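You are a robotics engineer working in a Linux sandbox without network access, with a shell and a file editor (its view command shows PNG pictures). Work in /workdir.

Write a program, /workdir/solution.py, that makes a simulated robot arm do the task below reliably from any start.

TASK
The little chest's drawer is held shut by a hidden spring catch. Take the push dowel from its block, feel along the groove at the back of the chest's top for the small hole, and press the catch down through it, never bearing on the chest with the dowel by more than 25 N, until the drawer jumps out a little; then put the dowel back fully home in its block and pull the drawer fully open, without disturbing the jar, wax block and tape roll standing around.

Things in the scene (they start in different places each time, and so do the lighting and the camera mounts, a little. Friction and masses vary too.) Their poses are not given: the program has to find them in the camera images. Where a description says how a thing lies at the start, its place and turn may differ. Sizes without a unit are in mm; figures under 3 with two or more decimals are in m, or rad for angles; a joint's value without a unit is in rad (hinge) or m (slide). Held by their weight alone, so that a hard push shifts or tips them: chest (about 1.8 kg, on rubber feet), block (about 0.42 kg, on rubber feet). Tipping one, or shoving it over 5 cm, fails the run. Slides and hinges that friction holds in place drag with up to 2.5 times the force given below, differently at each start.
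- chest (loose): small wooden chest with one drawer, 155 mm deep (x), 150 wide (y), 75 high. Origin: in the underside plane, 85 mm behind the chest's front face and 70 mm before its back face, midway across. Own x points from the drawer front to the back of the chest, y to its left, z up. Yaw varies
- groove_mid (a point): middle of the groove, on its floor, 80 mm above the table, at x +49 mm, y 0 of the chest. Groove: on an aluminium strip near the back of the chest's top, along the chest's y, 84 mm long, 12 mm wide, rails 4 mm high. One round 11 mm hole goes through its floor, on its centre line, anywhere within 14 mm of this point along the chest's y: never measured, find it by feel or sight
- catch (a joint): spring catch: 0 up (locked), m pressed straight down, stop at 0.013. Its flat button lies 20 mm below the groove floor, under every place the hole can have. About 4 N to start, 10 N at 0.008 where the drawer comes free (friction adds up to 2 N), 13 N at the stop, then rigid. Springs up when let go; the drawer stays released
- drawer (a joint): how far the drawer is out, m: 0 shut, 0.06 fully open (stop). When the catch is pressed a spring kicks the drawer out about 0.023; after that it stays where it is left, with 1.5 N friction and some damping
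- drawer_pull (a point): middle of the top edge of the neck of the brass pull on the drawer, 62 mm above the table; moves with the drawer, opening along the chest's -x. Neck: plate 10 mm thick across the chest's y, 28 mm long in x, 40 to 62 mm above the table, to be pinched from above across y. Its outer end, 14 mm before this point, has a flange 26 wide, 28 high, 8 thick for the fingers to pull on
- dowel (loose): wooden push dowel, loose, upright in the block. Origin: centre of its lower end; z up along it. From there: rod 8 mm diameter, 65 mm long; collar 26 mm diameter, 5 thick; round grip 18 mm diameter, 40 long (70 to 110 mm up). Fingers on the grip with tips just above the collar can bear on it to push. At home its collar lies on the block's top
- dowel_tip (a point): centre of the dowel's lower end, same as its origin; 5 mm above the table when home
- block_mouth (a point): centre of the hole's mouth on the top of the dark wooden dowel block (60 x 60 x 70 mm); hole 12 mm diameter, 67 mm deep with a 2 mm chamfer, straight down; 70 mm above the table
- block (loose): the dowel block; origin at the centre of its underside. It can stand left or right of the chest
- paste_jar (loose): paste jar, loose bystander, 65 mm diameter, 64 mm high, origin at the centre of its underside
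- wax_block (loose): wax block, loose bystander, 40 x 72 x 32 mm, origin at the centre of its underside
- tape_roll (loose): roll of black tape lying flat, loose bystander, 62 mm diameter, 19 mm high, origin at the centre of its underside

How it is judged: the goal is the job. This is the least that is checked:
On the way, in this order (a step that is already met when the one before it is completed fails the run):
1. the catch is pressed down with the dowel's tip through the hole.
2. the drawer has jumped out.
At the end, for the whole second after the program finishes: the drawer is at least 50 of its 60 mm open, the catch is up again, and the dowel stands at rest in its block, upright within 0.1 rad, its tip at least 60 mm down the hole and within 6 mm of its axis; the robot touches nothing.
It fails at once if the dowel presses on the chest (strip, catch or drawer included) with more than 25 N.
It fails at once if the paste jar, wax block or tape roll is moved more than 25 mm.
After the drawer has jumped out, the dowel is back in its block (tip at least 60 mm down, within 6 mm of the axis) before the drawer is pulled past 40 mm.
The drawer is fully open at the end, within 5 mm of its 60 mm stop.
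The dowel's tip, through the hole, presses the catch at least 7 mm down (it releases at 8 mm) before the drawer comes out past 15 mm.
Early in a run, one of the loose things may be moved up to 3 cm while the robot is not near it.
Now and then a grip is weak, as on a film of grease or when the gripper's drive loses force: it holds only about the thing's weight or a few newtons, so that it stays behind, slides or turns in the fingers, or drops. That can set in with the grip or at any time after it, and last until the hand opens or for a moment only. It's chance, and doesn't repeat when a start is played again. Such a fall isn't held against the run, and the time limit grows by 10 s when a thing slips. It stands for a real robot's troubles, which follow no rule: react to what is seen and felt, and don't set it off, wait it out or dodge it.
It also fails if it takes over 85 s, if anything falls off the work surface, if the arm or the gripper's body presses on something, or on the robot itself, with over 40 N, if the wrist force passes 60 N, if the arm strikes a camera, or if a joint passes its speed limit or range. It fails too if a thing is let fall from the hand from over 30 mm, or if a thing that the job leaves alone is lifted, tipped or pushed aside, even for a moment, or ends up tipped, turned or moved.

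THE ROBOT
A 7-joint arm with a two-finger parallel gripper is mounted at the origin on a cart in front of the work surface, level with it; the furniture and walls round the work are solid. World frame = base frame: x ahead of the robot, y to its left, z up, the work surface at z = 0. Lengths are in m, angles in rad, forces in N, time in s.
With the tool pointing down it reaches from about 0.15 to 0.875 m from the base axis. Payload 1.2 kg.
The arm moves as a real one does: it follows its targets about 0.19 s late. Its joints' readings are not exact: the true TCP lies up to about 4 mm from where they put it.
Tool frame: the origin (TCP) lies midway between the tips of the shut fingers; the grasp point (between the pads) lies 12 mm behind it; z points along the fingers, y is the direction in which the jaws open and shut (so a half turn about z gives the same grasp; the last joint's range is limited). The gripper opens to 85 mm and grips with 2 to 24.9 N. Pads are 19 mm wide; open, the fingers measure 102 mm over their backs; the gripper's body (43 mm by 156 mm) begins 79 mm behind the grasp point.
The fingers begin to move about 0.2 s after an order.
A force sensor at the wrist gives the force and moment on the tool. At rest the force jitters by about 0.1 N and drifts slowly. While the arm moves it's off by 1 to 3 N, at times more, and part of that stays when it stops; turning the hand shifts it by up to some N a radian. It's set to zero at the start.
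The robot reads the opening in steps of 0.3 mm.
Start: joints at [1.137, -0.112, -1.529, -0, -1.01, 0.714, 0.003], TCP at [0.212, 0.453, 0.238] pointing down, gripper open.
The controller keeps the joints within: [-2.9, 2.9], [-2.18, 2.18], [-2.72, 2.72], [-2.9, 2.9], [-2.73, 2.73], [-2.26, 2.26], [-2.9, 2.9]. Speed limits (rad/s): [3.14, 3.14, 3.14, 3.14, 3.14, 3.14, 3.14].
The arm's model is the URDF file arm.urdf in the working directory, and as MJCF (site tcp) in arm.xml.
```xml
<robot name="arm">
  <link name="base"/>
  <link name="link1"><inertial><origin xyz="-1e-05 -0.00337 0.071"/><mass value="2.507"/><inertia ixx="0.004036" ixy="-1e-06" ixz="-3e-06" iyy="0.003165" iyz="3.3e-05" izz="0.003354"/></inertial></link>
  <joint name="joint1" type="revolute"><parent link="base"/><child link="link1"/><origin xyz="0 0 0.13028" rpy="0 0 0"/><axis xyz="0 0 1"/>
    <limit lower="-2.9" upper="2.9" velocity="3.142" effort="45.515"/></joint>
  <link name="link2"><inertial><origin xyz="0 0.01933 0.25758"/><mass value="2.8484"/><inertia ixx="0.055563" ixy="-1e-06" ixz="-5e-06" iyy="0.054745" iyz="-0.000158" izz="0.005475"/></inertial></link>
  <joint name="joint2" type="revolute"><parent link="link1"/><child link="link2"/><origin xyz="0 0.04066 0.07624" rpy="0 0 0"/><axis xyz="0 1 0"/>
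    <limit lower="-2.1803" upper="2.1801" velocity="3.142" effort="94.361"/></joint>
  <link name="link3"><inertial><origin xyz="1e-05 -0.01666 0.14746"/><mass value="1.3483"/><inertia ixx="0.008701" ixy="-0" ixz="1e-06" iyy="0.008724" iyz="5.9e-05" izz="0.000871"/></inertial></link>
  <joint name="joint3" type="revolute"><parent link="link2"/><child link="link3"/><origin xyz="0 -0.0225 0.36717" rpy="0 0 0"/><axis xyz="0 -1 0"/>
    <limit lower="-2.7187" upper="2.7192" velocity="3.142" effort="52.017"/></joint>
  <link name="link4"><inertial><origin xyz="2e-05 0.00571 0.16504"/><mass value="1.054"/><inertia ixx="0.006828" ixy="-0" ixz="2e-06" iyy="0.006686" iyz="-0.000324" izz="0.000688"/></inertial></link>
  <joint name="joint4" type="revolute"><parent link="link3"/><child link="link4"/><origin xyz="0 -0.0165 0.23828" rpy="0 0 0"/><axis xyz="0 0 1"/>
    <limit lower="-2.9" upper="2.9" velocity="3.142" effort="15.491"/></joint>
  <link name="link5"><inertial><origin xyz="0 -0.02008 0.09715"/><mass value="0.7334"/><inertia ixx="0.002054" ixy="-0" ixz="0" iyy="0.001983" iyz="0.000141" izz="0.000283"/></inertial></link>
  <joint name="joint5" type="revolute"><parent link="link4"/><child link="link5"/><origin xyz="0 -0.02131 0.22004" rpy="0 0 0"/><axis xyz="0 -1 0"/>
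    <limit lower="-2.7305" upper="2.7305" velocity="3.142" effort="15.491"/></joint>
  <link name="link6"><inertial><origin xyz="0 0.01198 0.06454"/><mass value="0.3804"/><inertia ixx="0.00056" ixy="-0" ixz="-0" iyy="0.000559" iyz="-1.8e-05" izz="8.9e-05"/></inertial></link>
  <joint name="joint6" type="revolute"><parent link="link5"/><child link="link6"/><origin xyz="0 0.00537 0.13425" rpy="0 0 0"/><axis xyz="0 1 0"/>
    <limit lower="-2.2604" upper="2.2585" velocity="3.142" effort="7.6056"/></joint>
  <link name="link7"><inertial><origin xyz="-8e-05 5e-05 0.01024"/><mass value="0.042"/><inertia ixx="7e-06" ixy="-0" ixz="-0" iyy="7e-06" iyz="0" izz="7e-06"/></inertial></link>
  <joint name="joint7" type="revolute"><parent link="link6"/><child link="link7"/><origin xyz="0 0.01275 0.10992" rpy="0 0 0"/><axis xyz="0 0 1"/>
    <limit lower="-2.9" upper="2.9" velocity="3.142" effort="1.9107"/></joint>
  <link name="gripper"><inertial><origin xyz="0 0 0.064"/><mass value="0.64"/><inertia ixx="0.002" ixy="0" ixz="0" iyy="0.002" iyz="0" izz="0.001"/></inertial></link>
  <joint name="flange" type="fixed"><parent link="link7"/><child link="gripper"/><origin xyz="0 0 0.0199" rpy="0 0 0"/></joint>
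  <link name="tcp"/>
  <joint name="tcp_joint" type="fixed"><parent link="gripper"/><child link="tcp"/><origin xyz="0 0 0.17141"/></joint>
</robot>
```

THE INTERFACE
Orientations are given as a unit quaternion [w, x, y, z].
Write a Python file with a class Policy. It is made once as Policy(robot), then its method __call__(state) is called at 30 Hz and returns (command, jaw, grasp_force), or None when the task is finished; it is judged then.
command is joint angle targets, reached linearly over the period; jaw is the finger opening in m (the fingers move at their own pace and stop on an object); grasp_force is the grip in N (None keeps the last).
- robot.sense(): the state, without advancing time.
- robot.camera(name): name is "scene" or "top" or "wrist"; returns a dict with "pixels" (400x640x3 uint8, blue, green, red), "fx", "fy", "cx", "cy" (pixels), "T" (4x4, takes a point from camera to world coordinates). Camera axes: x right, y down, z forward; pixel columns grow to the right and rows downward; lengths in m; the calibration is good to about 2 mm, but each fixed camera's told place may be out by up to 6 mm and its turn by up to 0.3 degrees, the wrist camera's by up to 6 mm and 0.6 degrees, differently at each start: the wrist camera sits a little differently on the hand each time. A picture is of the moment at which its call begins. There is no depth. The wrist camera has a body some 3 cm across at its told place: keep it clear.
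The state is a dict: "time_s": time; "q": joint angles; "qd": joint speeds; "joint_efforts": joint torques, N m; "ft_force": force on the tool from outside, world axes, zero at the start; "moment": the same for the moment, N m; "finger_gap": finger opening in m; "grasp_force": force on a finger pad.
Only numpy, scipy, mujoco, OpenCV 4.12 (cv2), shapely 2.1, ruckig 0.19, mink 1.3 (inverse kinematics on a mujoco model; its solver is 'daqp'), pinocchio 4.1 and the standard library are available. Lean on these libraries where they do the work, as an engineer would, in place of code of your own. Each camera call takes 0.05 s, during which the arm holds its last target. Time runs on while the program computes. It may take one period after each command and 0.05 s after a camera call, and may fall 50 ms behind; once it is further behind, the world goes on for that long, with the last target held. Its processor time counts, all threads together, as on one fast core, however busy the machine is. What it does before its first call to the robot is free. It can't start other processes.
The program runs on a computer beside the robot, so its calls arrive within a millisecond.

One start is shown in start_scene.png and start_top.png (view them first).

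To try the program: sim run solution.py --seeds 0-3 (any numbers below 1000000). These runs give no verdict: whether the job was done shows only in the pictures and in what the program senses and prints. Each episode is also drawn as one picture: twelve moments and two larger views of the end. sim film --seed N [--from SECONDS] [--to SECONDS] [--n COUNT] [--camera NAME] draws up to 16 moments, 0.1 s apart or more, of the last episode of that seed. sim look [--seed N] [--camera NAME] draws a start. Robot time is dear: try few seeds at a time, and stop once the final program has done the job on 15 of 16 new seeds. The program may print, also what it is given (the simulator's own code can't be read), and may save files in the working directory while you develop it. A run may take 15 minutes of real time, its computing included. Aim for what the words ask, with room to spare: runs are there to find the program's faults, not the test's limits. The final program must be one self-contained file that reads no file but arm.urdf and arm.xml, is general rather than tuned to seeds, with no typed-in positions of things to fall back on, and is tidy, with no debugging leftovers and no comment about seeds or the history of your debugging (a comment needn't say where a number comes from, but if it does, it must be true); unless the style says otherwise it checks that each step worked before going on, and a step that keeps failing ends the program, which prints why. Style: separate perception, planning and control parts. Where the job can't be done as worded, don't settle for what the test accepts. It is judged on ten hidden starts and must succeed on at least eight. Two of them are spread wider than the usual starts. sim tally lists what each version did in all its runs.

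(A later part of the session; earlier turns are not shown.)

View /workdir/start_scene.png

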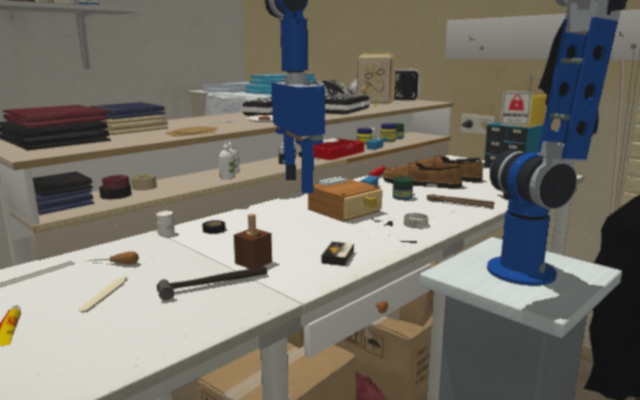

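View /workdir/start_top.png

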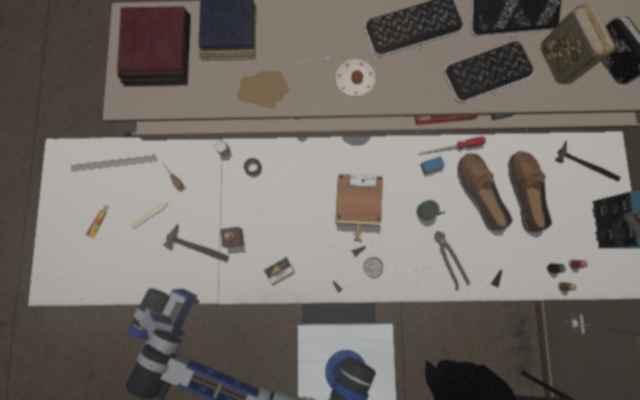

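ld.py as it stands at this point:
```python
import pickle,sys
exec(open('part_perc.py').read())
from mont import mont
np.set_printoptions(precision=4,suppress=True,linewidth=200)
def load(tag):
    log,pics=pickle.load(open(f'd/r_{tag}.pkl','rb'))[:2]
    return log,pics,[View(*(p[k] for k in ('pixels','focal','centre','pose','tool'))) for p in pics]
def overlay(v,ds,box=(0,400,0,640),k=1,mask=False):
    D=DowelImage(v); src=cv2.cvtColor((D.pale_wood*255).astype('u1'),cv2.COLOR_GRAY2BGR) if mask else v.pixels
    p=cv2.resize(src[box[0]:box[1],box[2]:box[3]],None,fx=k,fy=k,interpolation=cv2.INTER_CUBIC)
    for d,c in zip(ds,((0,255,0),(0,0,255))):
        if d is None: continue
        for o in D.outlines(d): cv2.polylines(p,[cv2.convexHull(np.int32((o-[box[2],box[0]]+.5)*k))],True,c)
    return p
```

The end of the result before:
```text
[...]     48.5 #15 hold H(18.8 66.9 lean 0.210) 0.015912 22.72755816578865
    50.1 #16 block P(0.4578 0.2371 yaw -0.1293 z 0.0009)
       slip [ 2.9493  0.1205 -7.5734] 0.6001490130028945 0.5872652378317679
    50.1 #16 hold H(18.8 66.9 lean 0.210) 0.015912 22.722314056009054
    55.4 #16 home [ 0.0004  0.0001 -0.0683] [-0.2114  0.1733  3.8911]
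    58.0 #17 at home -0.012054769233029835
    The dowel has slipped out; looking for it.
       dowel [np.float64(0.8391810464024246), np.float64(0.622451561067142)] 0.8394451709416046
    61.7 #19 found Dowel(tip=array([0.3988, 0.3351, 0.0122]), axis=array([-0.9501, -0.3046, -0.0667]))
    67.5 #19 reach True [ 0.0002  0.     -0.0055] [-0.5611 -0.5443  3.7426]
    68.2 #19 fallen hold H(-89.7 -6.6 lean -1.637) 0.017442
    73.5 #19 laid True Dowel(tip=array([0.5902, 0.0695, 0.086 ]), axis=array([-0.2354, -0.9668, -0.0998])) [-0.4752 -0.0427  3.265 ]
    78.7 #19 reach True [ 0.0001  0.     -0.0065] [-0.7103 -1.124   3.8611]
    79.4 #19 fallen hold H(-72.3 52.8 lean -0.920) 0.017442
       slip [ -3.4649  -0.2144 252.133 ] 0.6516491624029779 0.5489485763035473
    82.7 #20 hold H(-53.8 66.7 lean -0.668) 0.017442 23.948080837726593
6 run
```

```bash
cd /workdir; ls -t d | head -7; python3 - <<'E'
from ld import *
out=[]
for tag,idx in ((307055,(6,8,9,10)),(319921,(6,8,10,11))):
    log,pics,V=load(tag)
    for i in idx:
        h=locate_in_hand(V[i],SEATED)
        out.append([overlay(V[i],[SEATED.dowel(V[i].tool),h.dowel(V[i].tool)],(150,400,260,388),2,m) for m in (0,1)])
mont([o[0] for o in out]+[o[1] for o in out],8)
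E
```

View /workdir/m.png

```bash
cd /workdir; sim film --seed 15 --from 14 --to 85 --n 16 --camera wrist; ls -t pics | head -8
```

```text
r_307055.pkl
r_331068.pkl
r_319921.pkl
r_308228.pkl
r_311899.pkl
r_307310.pkl
r_330700.pkl
   slip [ 1.1552 -0.0353 34.9839] 0.7375958064306948 0.7106501803253157
   slip [ -2.3658   0.2274 502.9872] 0.6534359343118988 0.4041571011083218
   slip [   5.6905    0.0076 -209.4641] 0.6545619839247777 0.45870557320249866
   slip [50.3556 -0.3155 21.3335] 0.299624484360072 -0.03045015472388274
   slip [ 6.6655  0.1659 13.8946] 0.8074119733629848 0.6510235826999944
   slip [ 2.4544 -0.0767 50.5622] 0.7941192895688466 0.7354300479366132
   slip [ 18.2977  -1.0388 -21.7312] 0.7825756540888039 0.3393367797082825
   slip [ 75.6916  -0.5037 -36.7527] 0.8100331871678796 -0.0939616430476273
```

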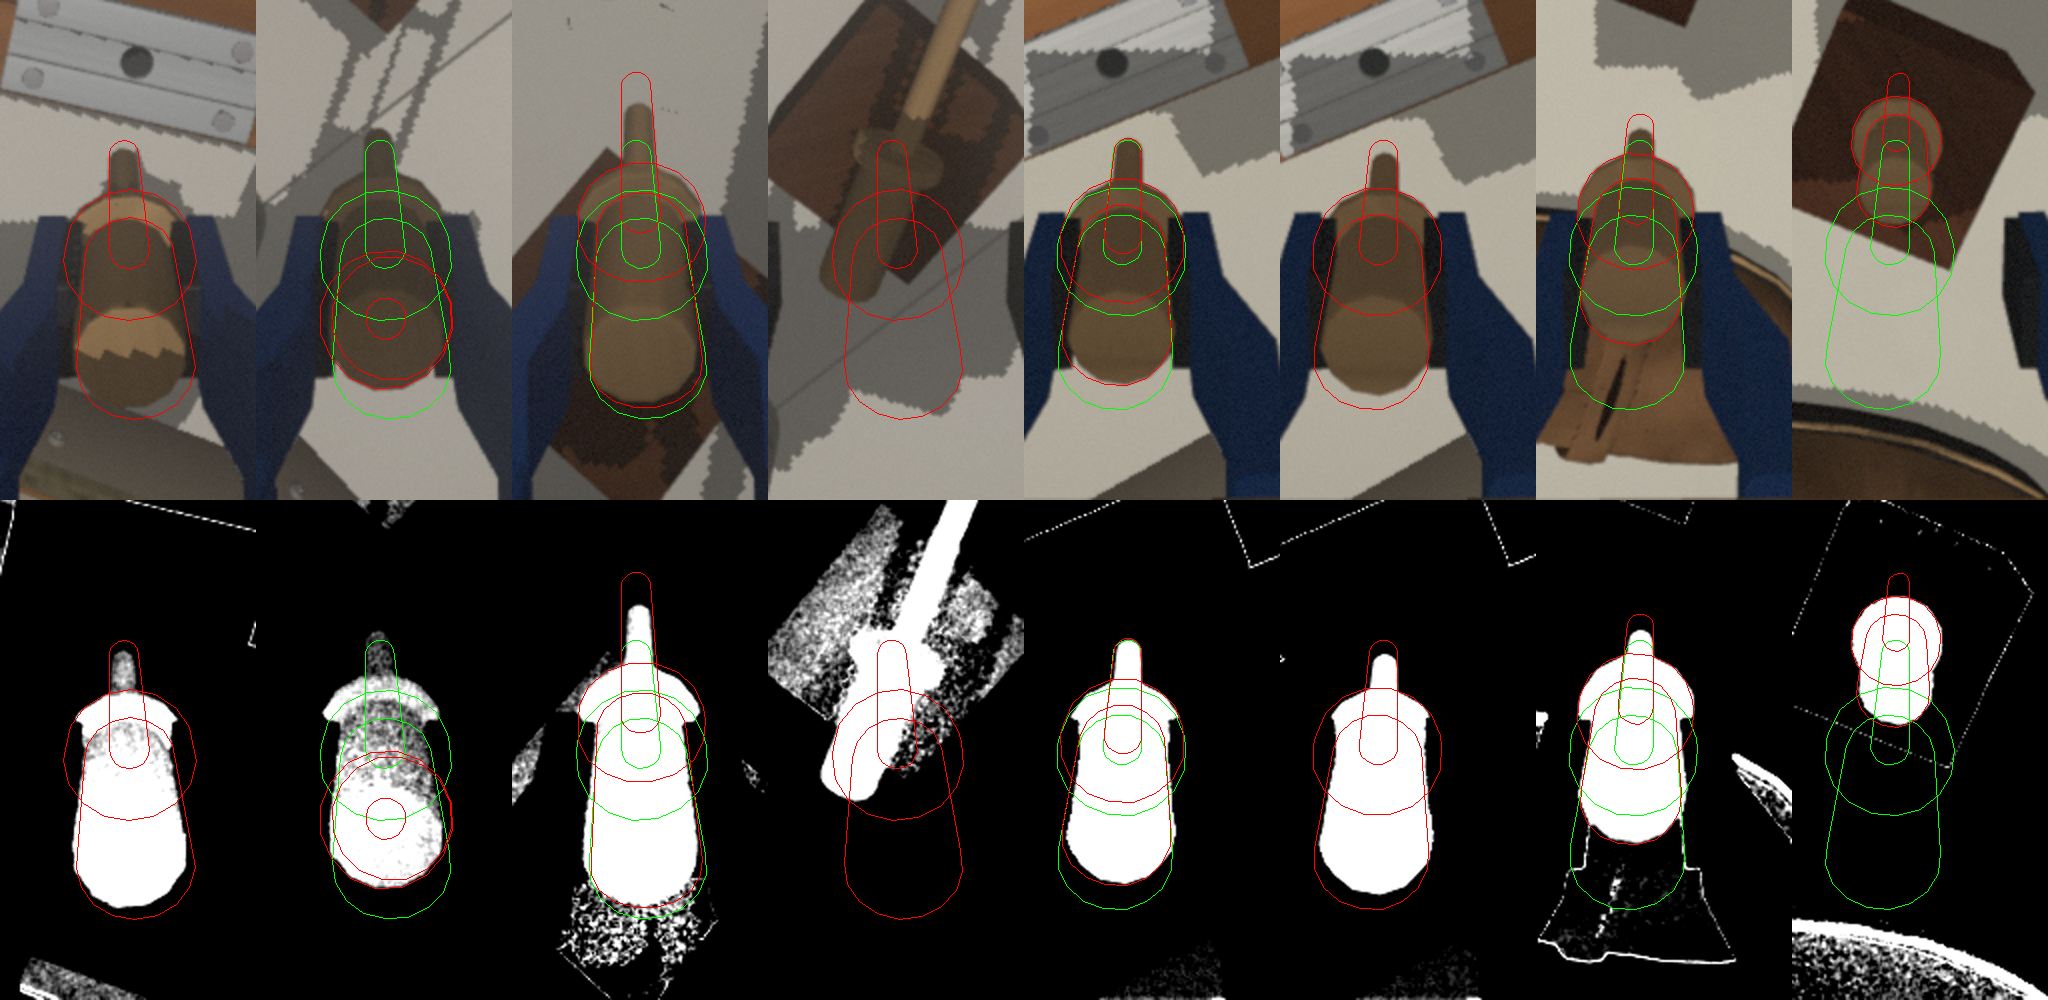

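```text
picture: /workdir/pics/part_0_15.png
part_0_15.png
film_25_15.png
film_25_14.png
film_25_13.png
film_25_12.png
film_25_11.png
film_25_10.png
film_19_5.png
```

View /workdir/pics/part_0_15.png

```bash
cd /workdir; python3 - <<'E'
from ld import *
log,pics,V=load(307055)
mont([overlay(V[i],[],mask=m) for i in (11,12,13,14) for m in (0,1)],4)
for tag,a,b in ((319921,11,34),(331068,11.3,13),(307055,12,25)):
    log,pics,V=load(tag); print(tag)
    for l in log[::6]:
        t=l['time_s']
        if a<t<b and tag!=319921 or (tag==319921 and (17.5<t<22 )): print('%.2f'%t,(l['tool'][:3,3]*1000).round(1),l['ft_force'].round(1),'%.1f %.1f'%(l['finger_gap']*1e3,l['grasp_force']))
E
```

View /workdir/m.png

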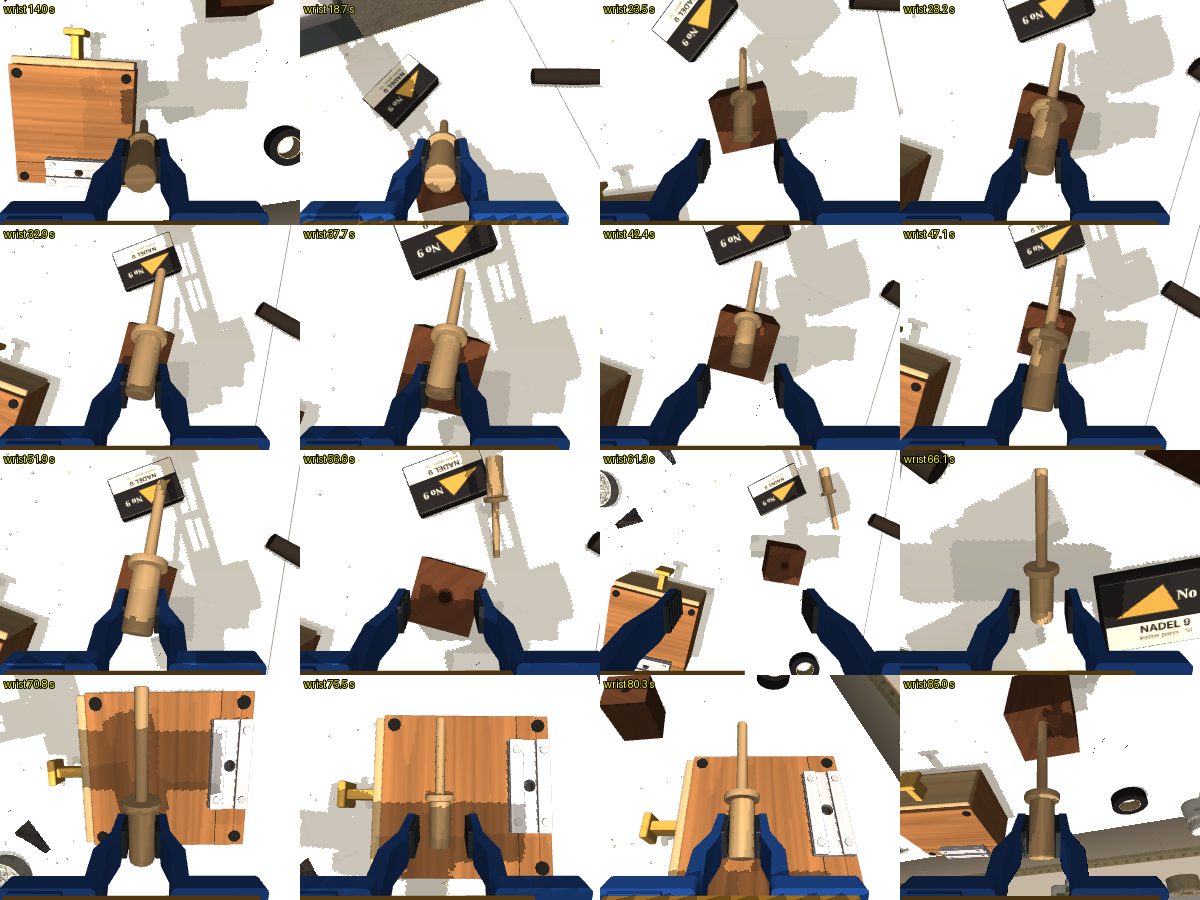

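```text
319921
17.63 [ 618.4 -148.   155.2] [-0.5 -0.4 -0.9] 17.7 7.0
17.83 [ 618.4 -148.   151.7] [ 0.2 -0.  -0.3] 17.7 7.0
18.03 [ 618.4 -148.1  149.4] [ 0.1 -0.6 -0.5] 17.7 7.0
18.23 [ 618.5 -148.1  146.4] [ 0.1 -1.  -0.6] 17.7 7.0
18.43 [ 618.4 -148.1  141.8] [-0.2 -0.   0.2] 17.7 7.0
18.63 [ 617.9 -147.9  138.7] [-0.5 -0.5 -1. ] 17.7 7.0
18.83 [ 618.2 -148.   138.7] [-0.3 -0.6 -1.1] 17.7 7.0
19.03 [ 618.8 -148.2  137.9] [-0.2 -0.3 -0.6] 17.7 7.0
19.23 [ 619.  -148.3  136.3] [ 0.1 -0.7  0.7] 17.7 7.0
19.43 [ 618.8 -148.2  133.9] [-0.1 -0.3  1.1] 17.7 7.0
19.63 [ 618.6 -148.   131.1] [-0.3 -0.4  0.8] 17.7 7.1
19.83 [ 619.6 -148.7  130.8] [-0.3 -0.3  6.1] 17.7 7.5
20.03 [ 620.1 -149.   130.5] [-0.5 -0.9  8.7] 17.7 7.4
20.23 [ 620.6 -149.4  129.3] [-0.3 -0.5  9.9] 17.7 7.1
20.43 [ 621.  -149.7  128. ] [-0.3 -0.6 10.6] 17.7 7.2
20.63 [ 621.3 -149.9  126.7] [-0.4 -0.5 11.7] 18.1 7.2
20.83 [ 620.7 -149.6  126.2] [-0.  -0.5  9.2] 18.1 6.1
21.03 [ 616.8 -147.   128.3] [-0.   0.6  1.8] 17.7 6.6
21.23 [ 616.3 -147.6  145.8] [-1.1 -0.4 -0.5] 17.7 7.0
21.43 [ 618.4 -148.2  175.1] [ 0.2  0.8 -1.2] 17.7 7.0
21.63 [ 618.7 -148.3  195.3] [-0.8 -0.4 -0.6] 17.7 7.0
21.83 [ 618.3 -148.3  201.2] [ 0.2 -0.6 -0.8] 17.7 7.0
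331068
11.37 [ 550.3 -209.7   75.7] [ 0.6 -0.1  2.7] 20.5 1.3
11.57 [ 550.3 -209.7   75.6] [ 0.1 -0.1  4.1] 20.5 2.0
11.77 [ 550.  -210.2   75.8] [-0.3 -0.5  6.8] 17.4 21.4
11.97 [ 550.  -210.3   75.8] [ 0.2 -1.1  7.6] 18.1 4.2
12.17 [ 547.2 -208.4   76.9] [ 1.2  0.3 -0.1] 18.1 0.8
12.37 [ 548.  -208.1   98.8] [ 0.4  0.  -0.4] 17.7 3.1
12.57 [ 551.4 -209.6  130.3] [ 1.5 -0.  -0.6] 2.1 0.0
12.77 [ 551.3 -209.6  145.9] [0.6 0.2 0.1] 4.9 0.0
12.97 [ 550.3 -209.6  147.4] [ 0.4 -0.1  0.6] 29.4 0.0
307055
12.19 [624.5 360.1  75.7] [0.1 0.4 6.3] 17.4 32.4
12.39 [622.8 359.1  77.2] [ 0.6  1.2 -2.5] 17.4 31.7
12.59 [622.2 358.7  97.1] [-0.   0.7 -0.3] 17.7 9.6
12.79 [624.4 359.9 128.8] [ 0.4  1.8 -0.1] 17.7 9.6
12.99 [624.7 360.1 161.5] [-0.6  1.9  0. ] 17.7 9.6
13.19 [625.  360.2 186.9] [ 0.2  1.1 -0.2] 17.7 9.6
13.39 [624.6 360.  194.7] [-0.3  0.2 -0.4] 17.7 9.6
13.59 [623.4 359.  194.5] [-0.   2.1 -0.8] 17.7 9.6
13.79 [628.6 318.1 194.4] [ 0.8  1.3 -1.1] 17.7 9.6
13.99 [638.5 240.1 195.4] [ 1.1  1.4 -1.8] 17.7 9.6
14.19 [648.5 151.2 195.7] [-0.9 -1.4 -1.9] 17.7 9.6
14.39 [656.   72.8 195.6] [ 0.9  0.  -0.8] 17.7 9.6
14.59 [657.7  43.5 195.4] [-0.4 -0.9 -1.4] 17.7 9.6
14.79 [657.3  43.8 195.6] [ 0.1  0.  -0.8] 17.7 9.6
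14.99 [657.1  43.2 195.7] [-0.  -0.  -0.3] 17.7 9.6
15.24 [657.1  42.5 195.7] [ 0.1  0.1 -0.4] 17.7 9.6
15.44 [649.9  41.3 195.5] [ 0.3  0.3 -0.4] 17.7 9.6
15.64 [639.7  40.6 196.1] [-0.   0.2 -0.7] 17.7 9.6
15.84 [639.4  40.8 195.8] [-0.2  0.1 -0.5] 17.7 9.6
16.04 [639.6  40.8 195.5] [-0.6  0.2 -0.3] 17.7 9.6
16.24 [640.1  40.8 191.7] [-0.  -0.3 -0.6] 17.7 9.6
16.44 [639.7  40.8 185.9] [ 0.6 -0.4 -0.6] 17.7 9.6
16.64 [639.5  40.8 180. ] [ 0.7  1.1 -0.8] 17.7 9.6
16.84 [639.4  40.8 174.1] [-0.1 -0.2  0.1] 17.7 9.6
17.04 [639.4  40.8 168.1] [-0.5  0.2 -0.2] 17.7 9.6
17.24 [639.3  40.8 162.1] [-0.1  0.5 -0.7] 17.7 9.6
17.44 [638.5  40.7 159.8] [-0.   0.4 -0.6] 17.7 9.6
17.64 [639.5  40.8 158.1] [-0.1 -0.3 -0.7] 17.7 9.6
17.84 [639.3  40.9 154.9] [-0.5  0.1  0.6] 17.7 9.6
18.04 [639.1  40.9 151.1] [ 0.4 -0.1  0.1] 17.7 9.6
18.24 [638.9  40.8 147.6] [ 0.   0.1 -1. ] 17.7 9.5
18.44 [639.1  40.8 144.1] [ 0.2 -0.3 -0.9] 17.7 9.6
18.64 [639.2  40.9 142.7] [ 0.1  0.4 -0.5] 17.7 9.6
18.84 [639.4  40.9 139.3] [ 0.1  0.1 -0.2] 17.7 9.6
19.04 [639.4  41.  134.8] [ 0.2 -0.4 -1.2] 17.7 9.6
19.24 [639.7  41.  131.1] [0.2 0.1 1. ] 17.7 9.4
19.44 [639.8  41.1 131.1] [0.2 0.2 1.8] 17.7 9.6
19.64 [639.9  41.1 131. ] [-0.1  0.2  3. ] 17.7 9.8
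19.84 [640.9  41.5 130.7] [-0.9  0.2  8.1] 17.7 10.0
20.04 [642.1  42.1 130.2] [-0.8  0.2 10.1] 17.7 9.7
20.24 [642.5  42.2 128.9] [-0.8 -0.2 11. ] 17.7 9.7
20.44 [642.9  42.5 127.6] [-1.1  0.1 11.8] 17.7 9.7
20.64 [643.3  42.7 126.2] [-0.8  0.  12.8] 17.7 9.7
20.84 [643.7  42.9 124.9] [-0.9  0.4 13.5] 17.7 9.8
21.04 [644.1  43.1 123.5] [-0.8  0.2 14.1] 17.4 37.9
21.24 [644.   43.  121.2] [-0.9  0.3 12. ] 17.4 37.9
21.44 [644.1  43.  119.8] [-0.8  0.4 13.5] 17.4 38.0
21.64 [643.9  43.  119.5] [0.4 0.2 8.4] 17.4 37.5
21.84 [643.4  43.  125.4] [2.1 0.6 5.1] 17.4 36.3
22.04 [639.8  42.4 138. ] [ 2.2  0.3 -3.3] 17.4 31.0
22.24 [633.8  41.9 166.1] [-2.1  0.7 -0.8] 17.4 31.0
22.44 [638.2  41.8 188.4] [-0.6  0.7 -0.7] 17.4 31.0
22.64 [639.1  41.1 194.9] [ 0.4  0.1 -0.8] 17.4 31.0
22.84 [630.3  39.8 195. ] [ 0.8 -0.8 -0.8] 17.4 31.0
23.04 [589.2  35.2 196.7] [ 0.6 -0.8 -0.5] 17.4 31.0
23.24 [545.3  34.7 198.1] [-0.8  0.5 -1.5] 17.4 31.0
23.44 [532.4  34.9 197.2] [-0.8  0.2 -0.9] 17.4 31.0
23.64 [530.5  34.4 196.2] [ 0.3  0.2 -0.7] 17.4 31.0
23.89 [530.8  35.  196.1] [0.2 0.1 0. ] 17.4 31.0
24.09 [530.9  35.6 196.1] [ 0.3  0.1 -0.8] 17.4 31.0
24.29 [538.7  60.1 195.6] [-0.9 -0.   0.4] 17.4 31.0
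24.49 [565.2 126.8 196.5] [-0.   1.8 -0.5] 17.4 31.0
24.69 [597.4 214.1 197. ] [-0.8 -0.6 -0.9] 17.4 31.0
24.89 [631.8 304.2 197.6] [ 0.5 -0.7  0.5] 17.4 31.0
```

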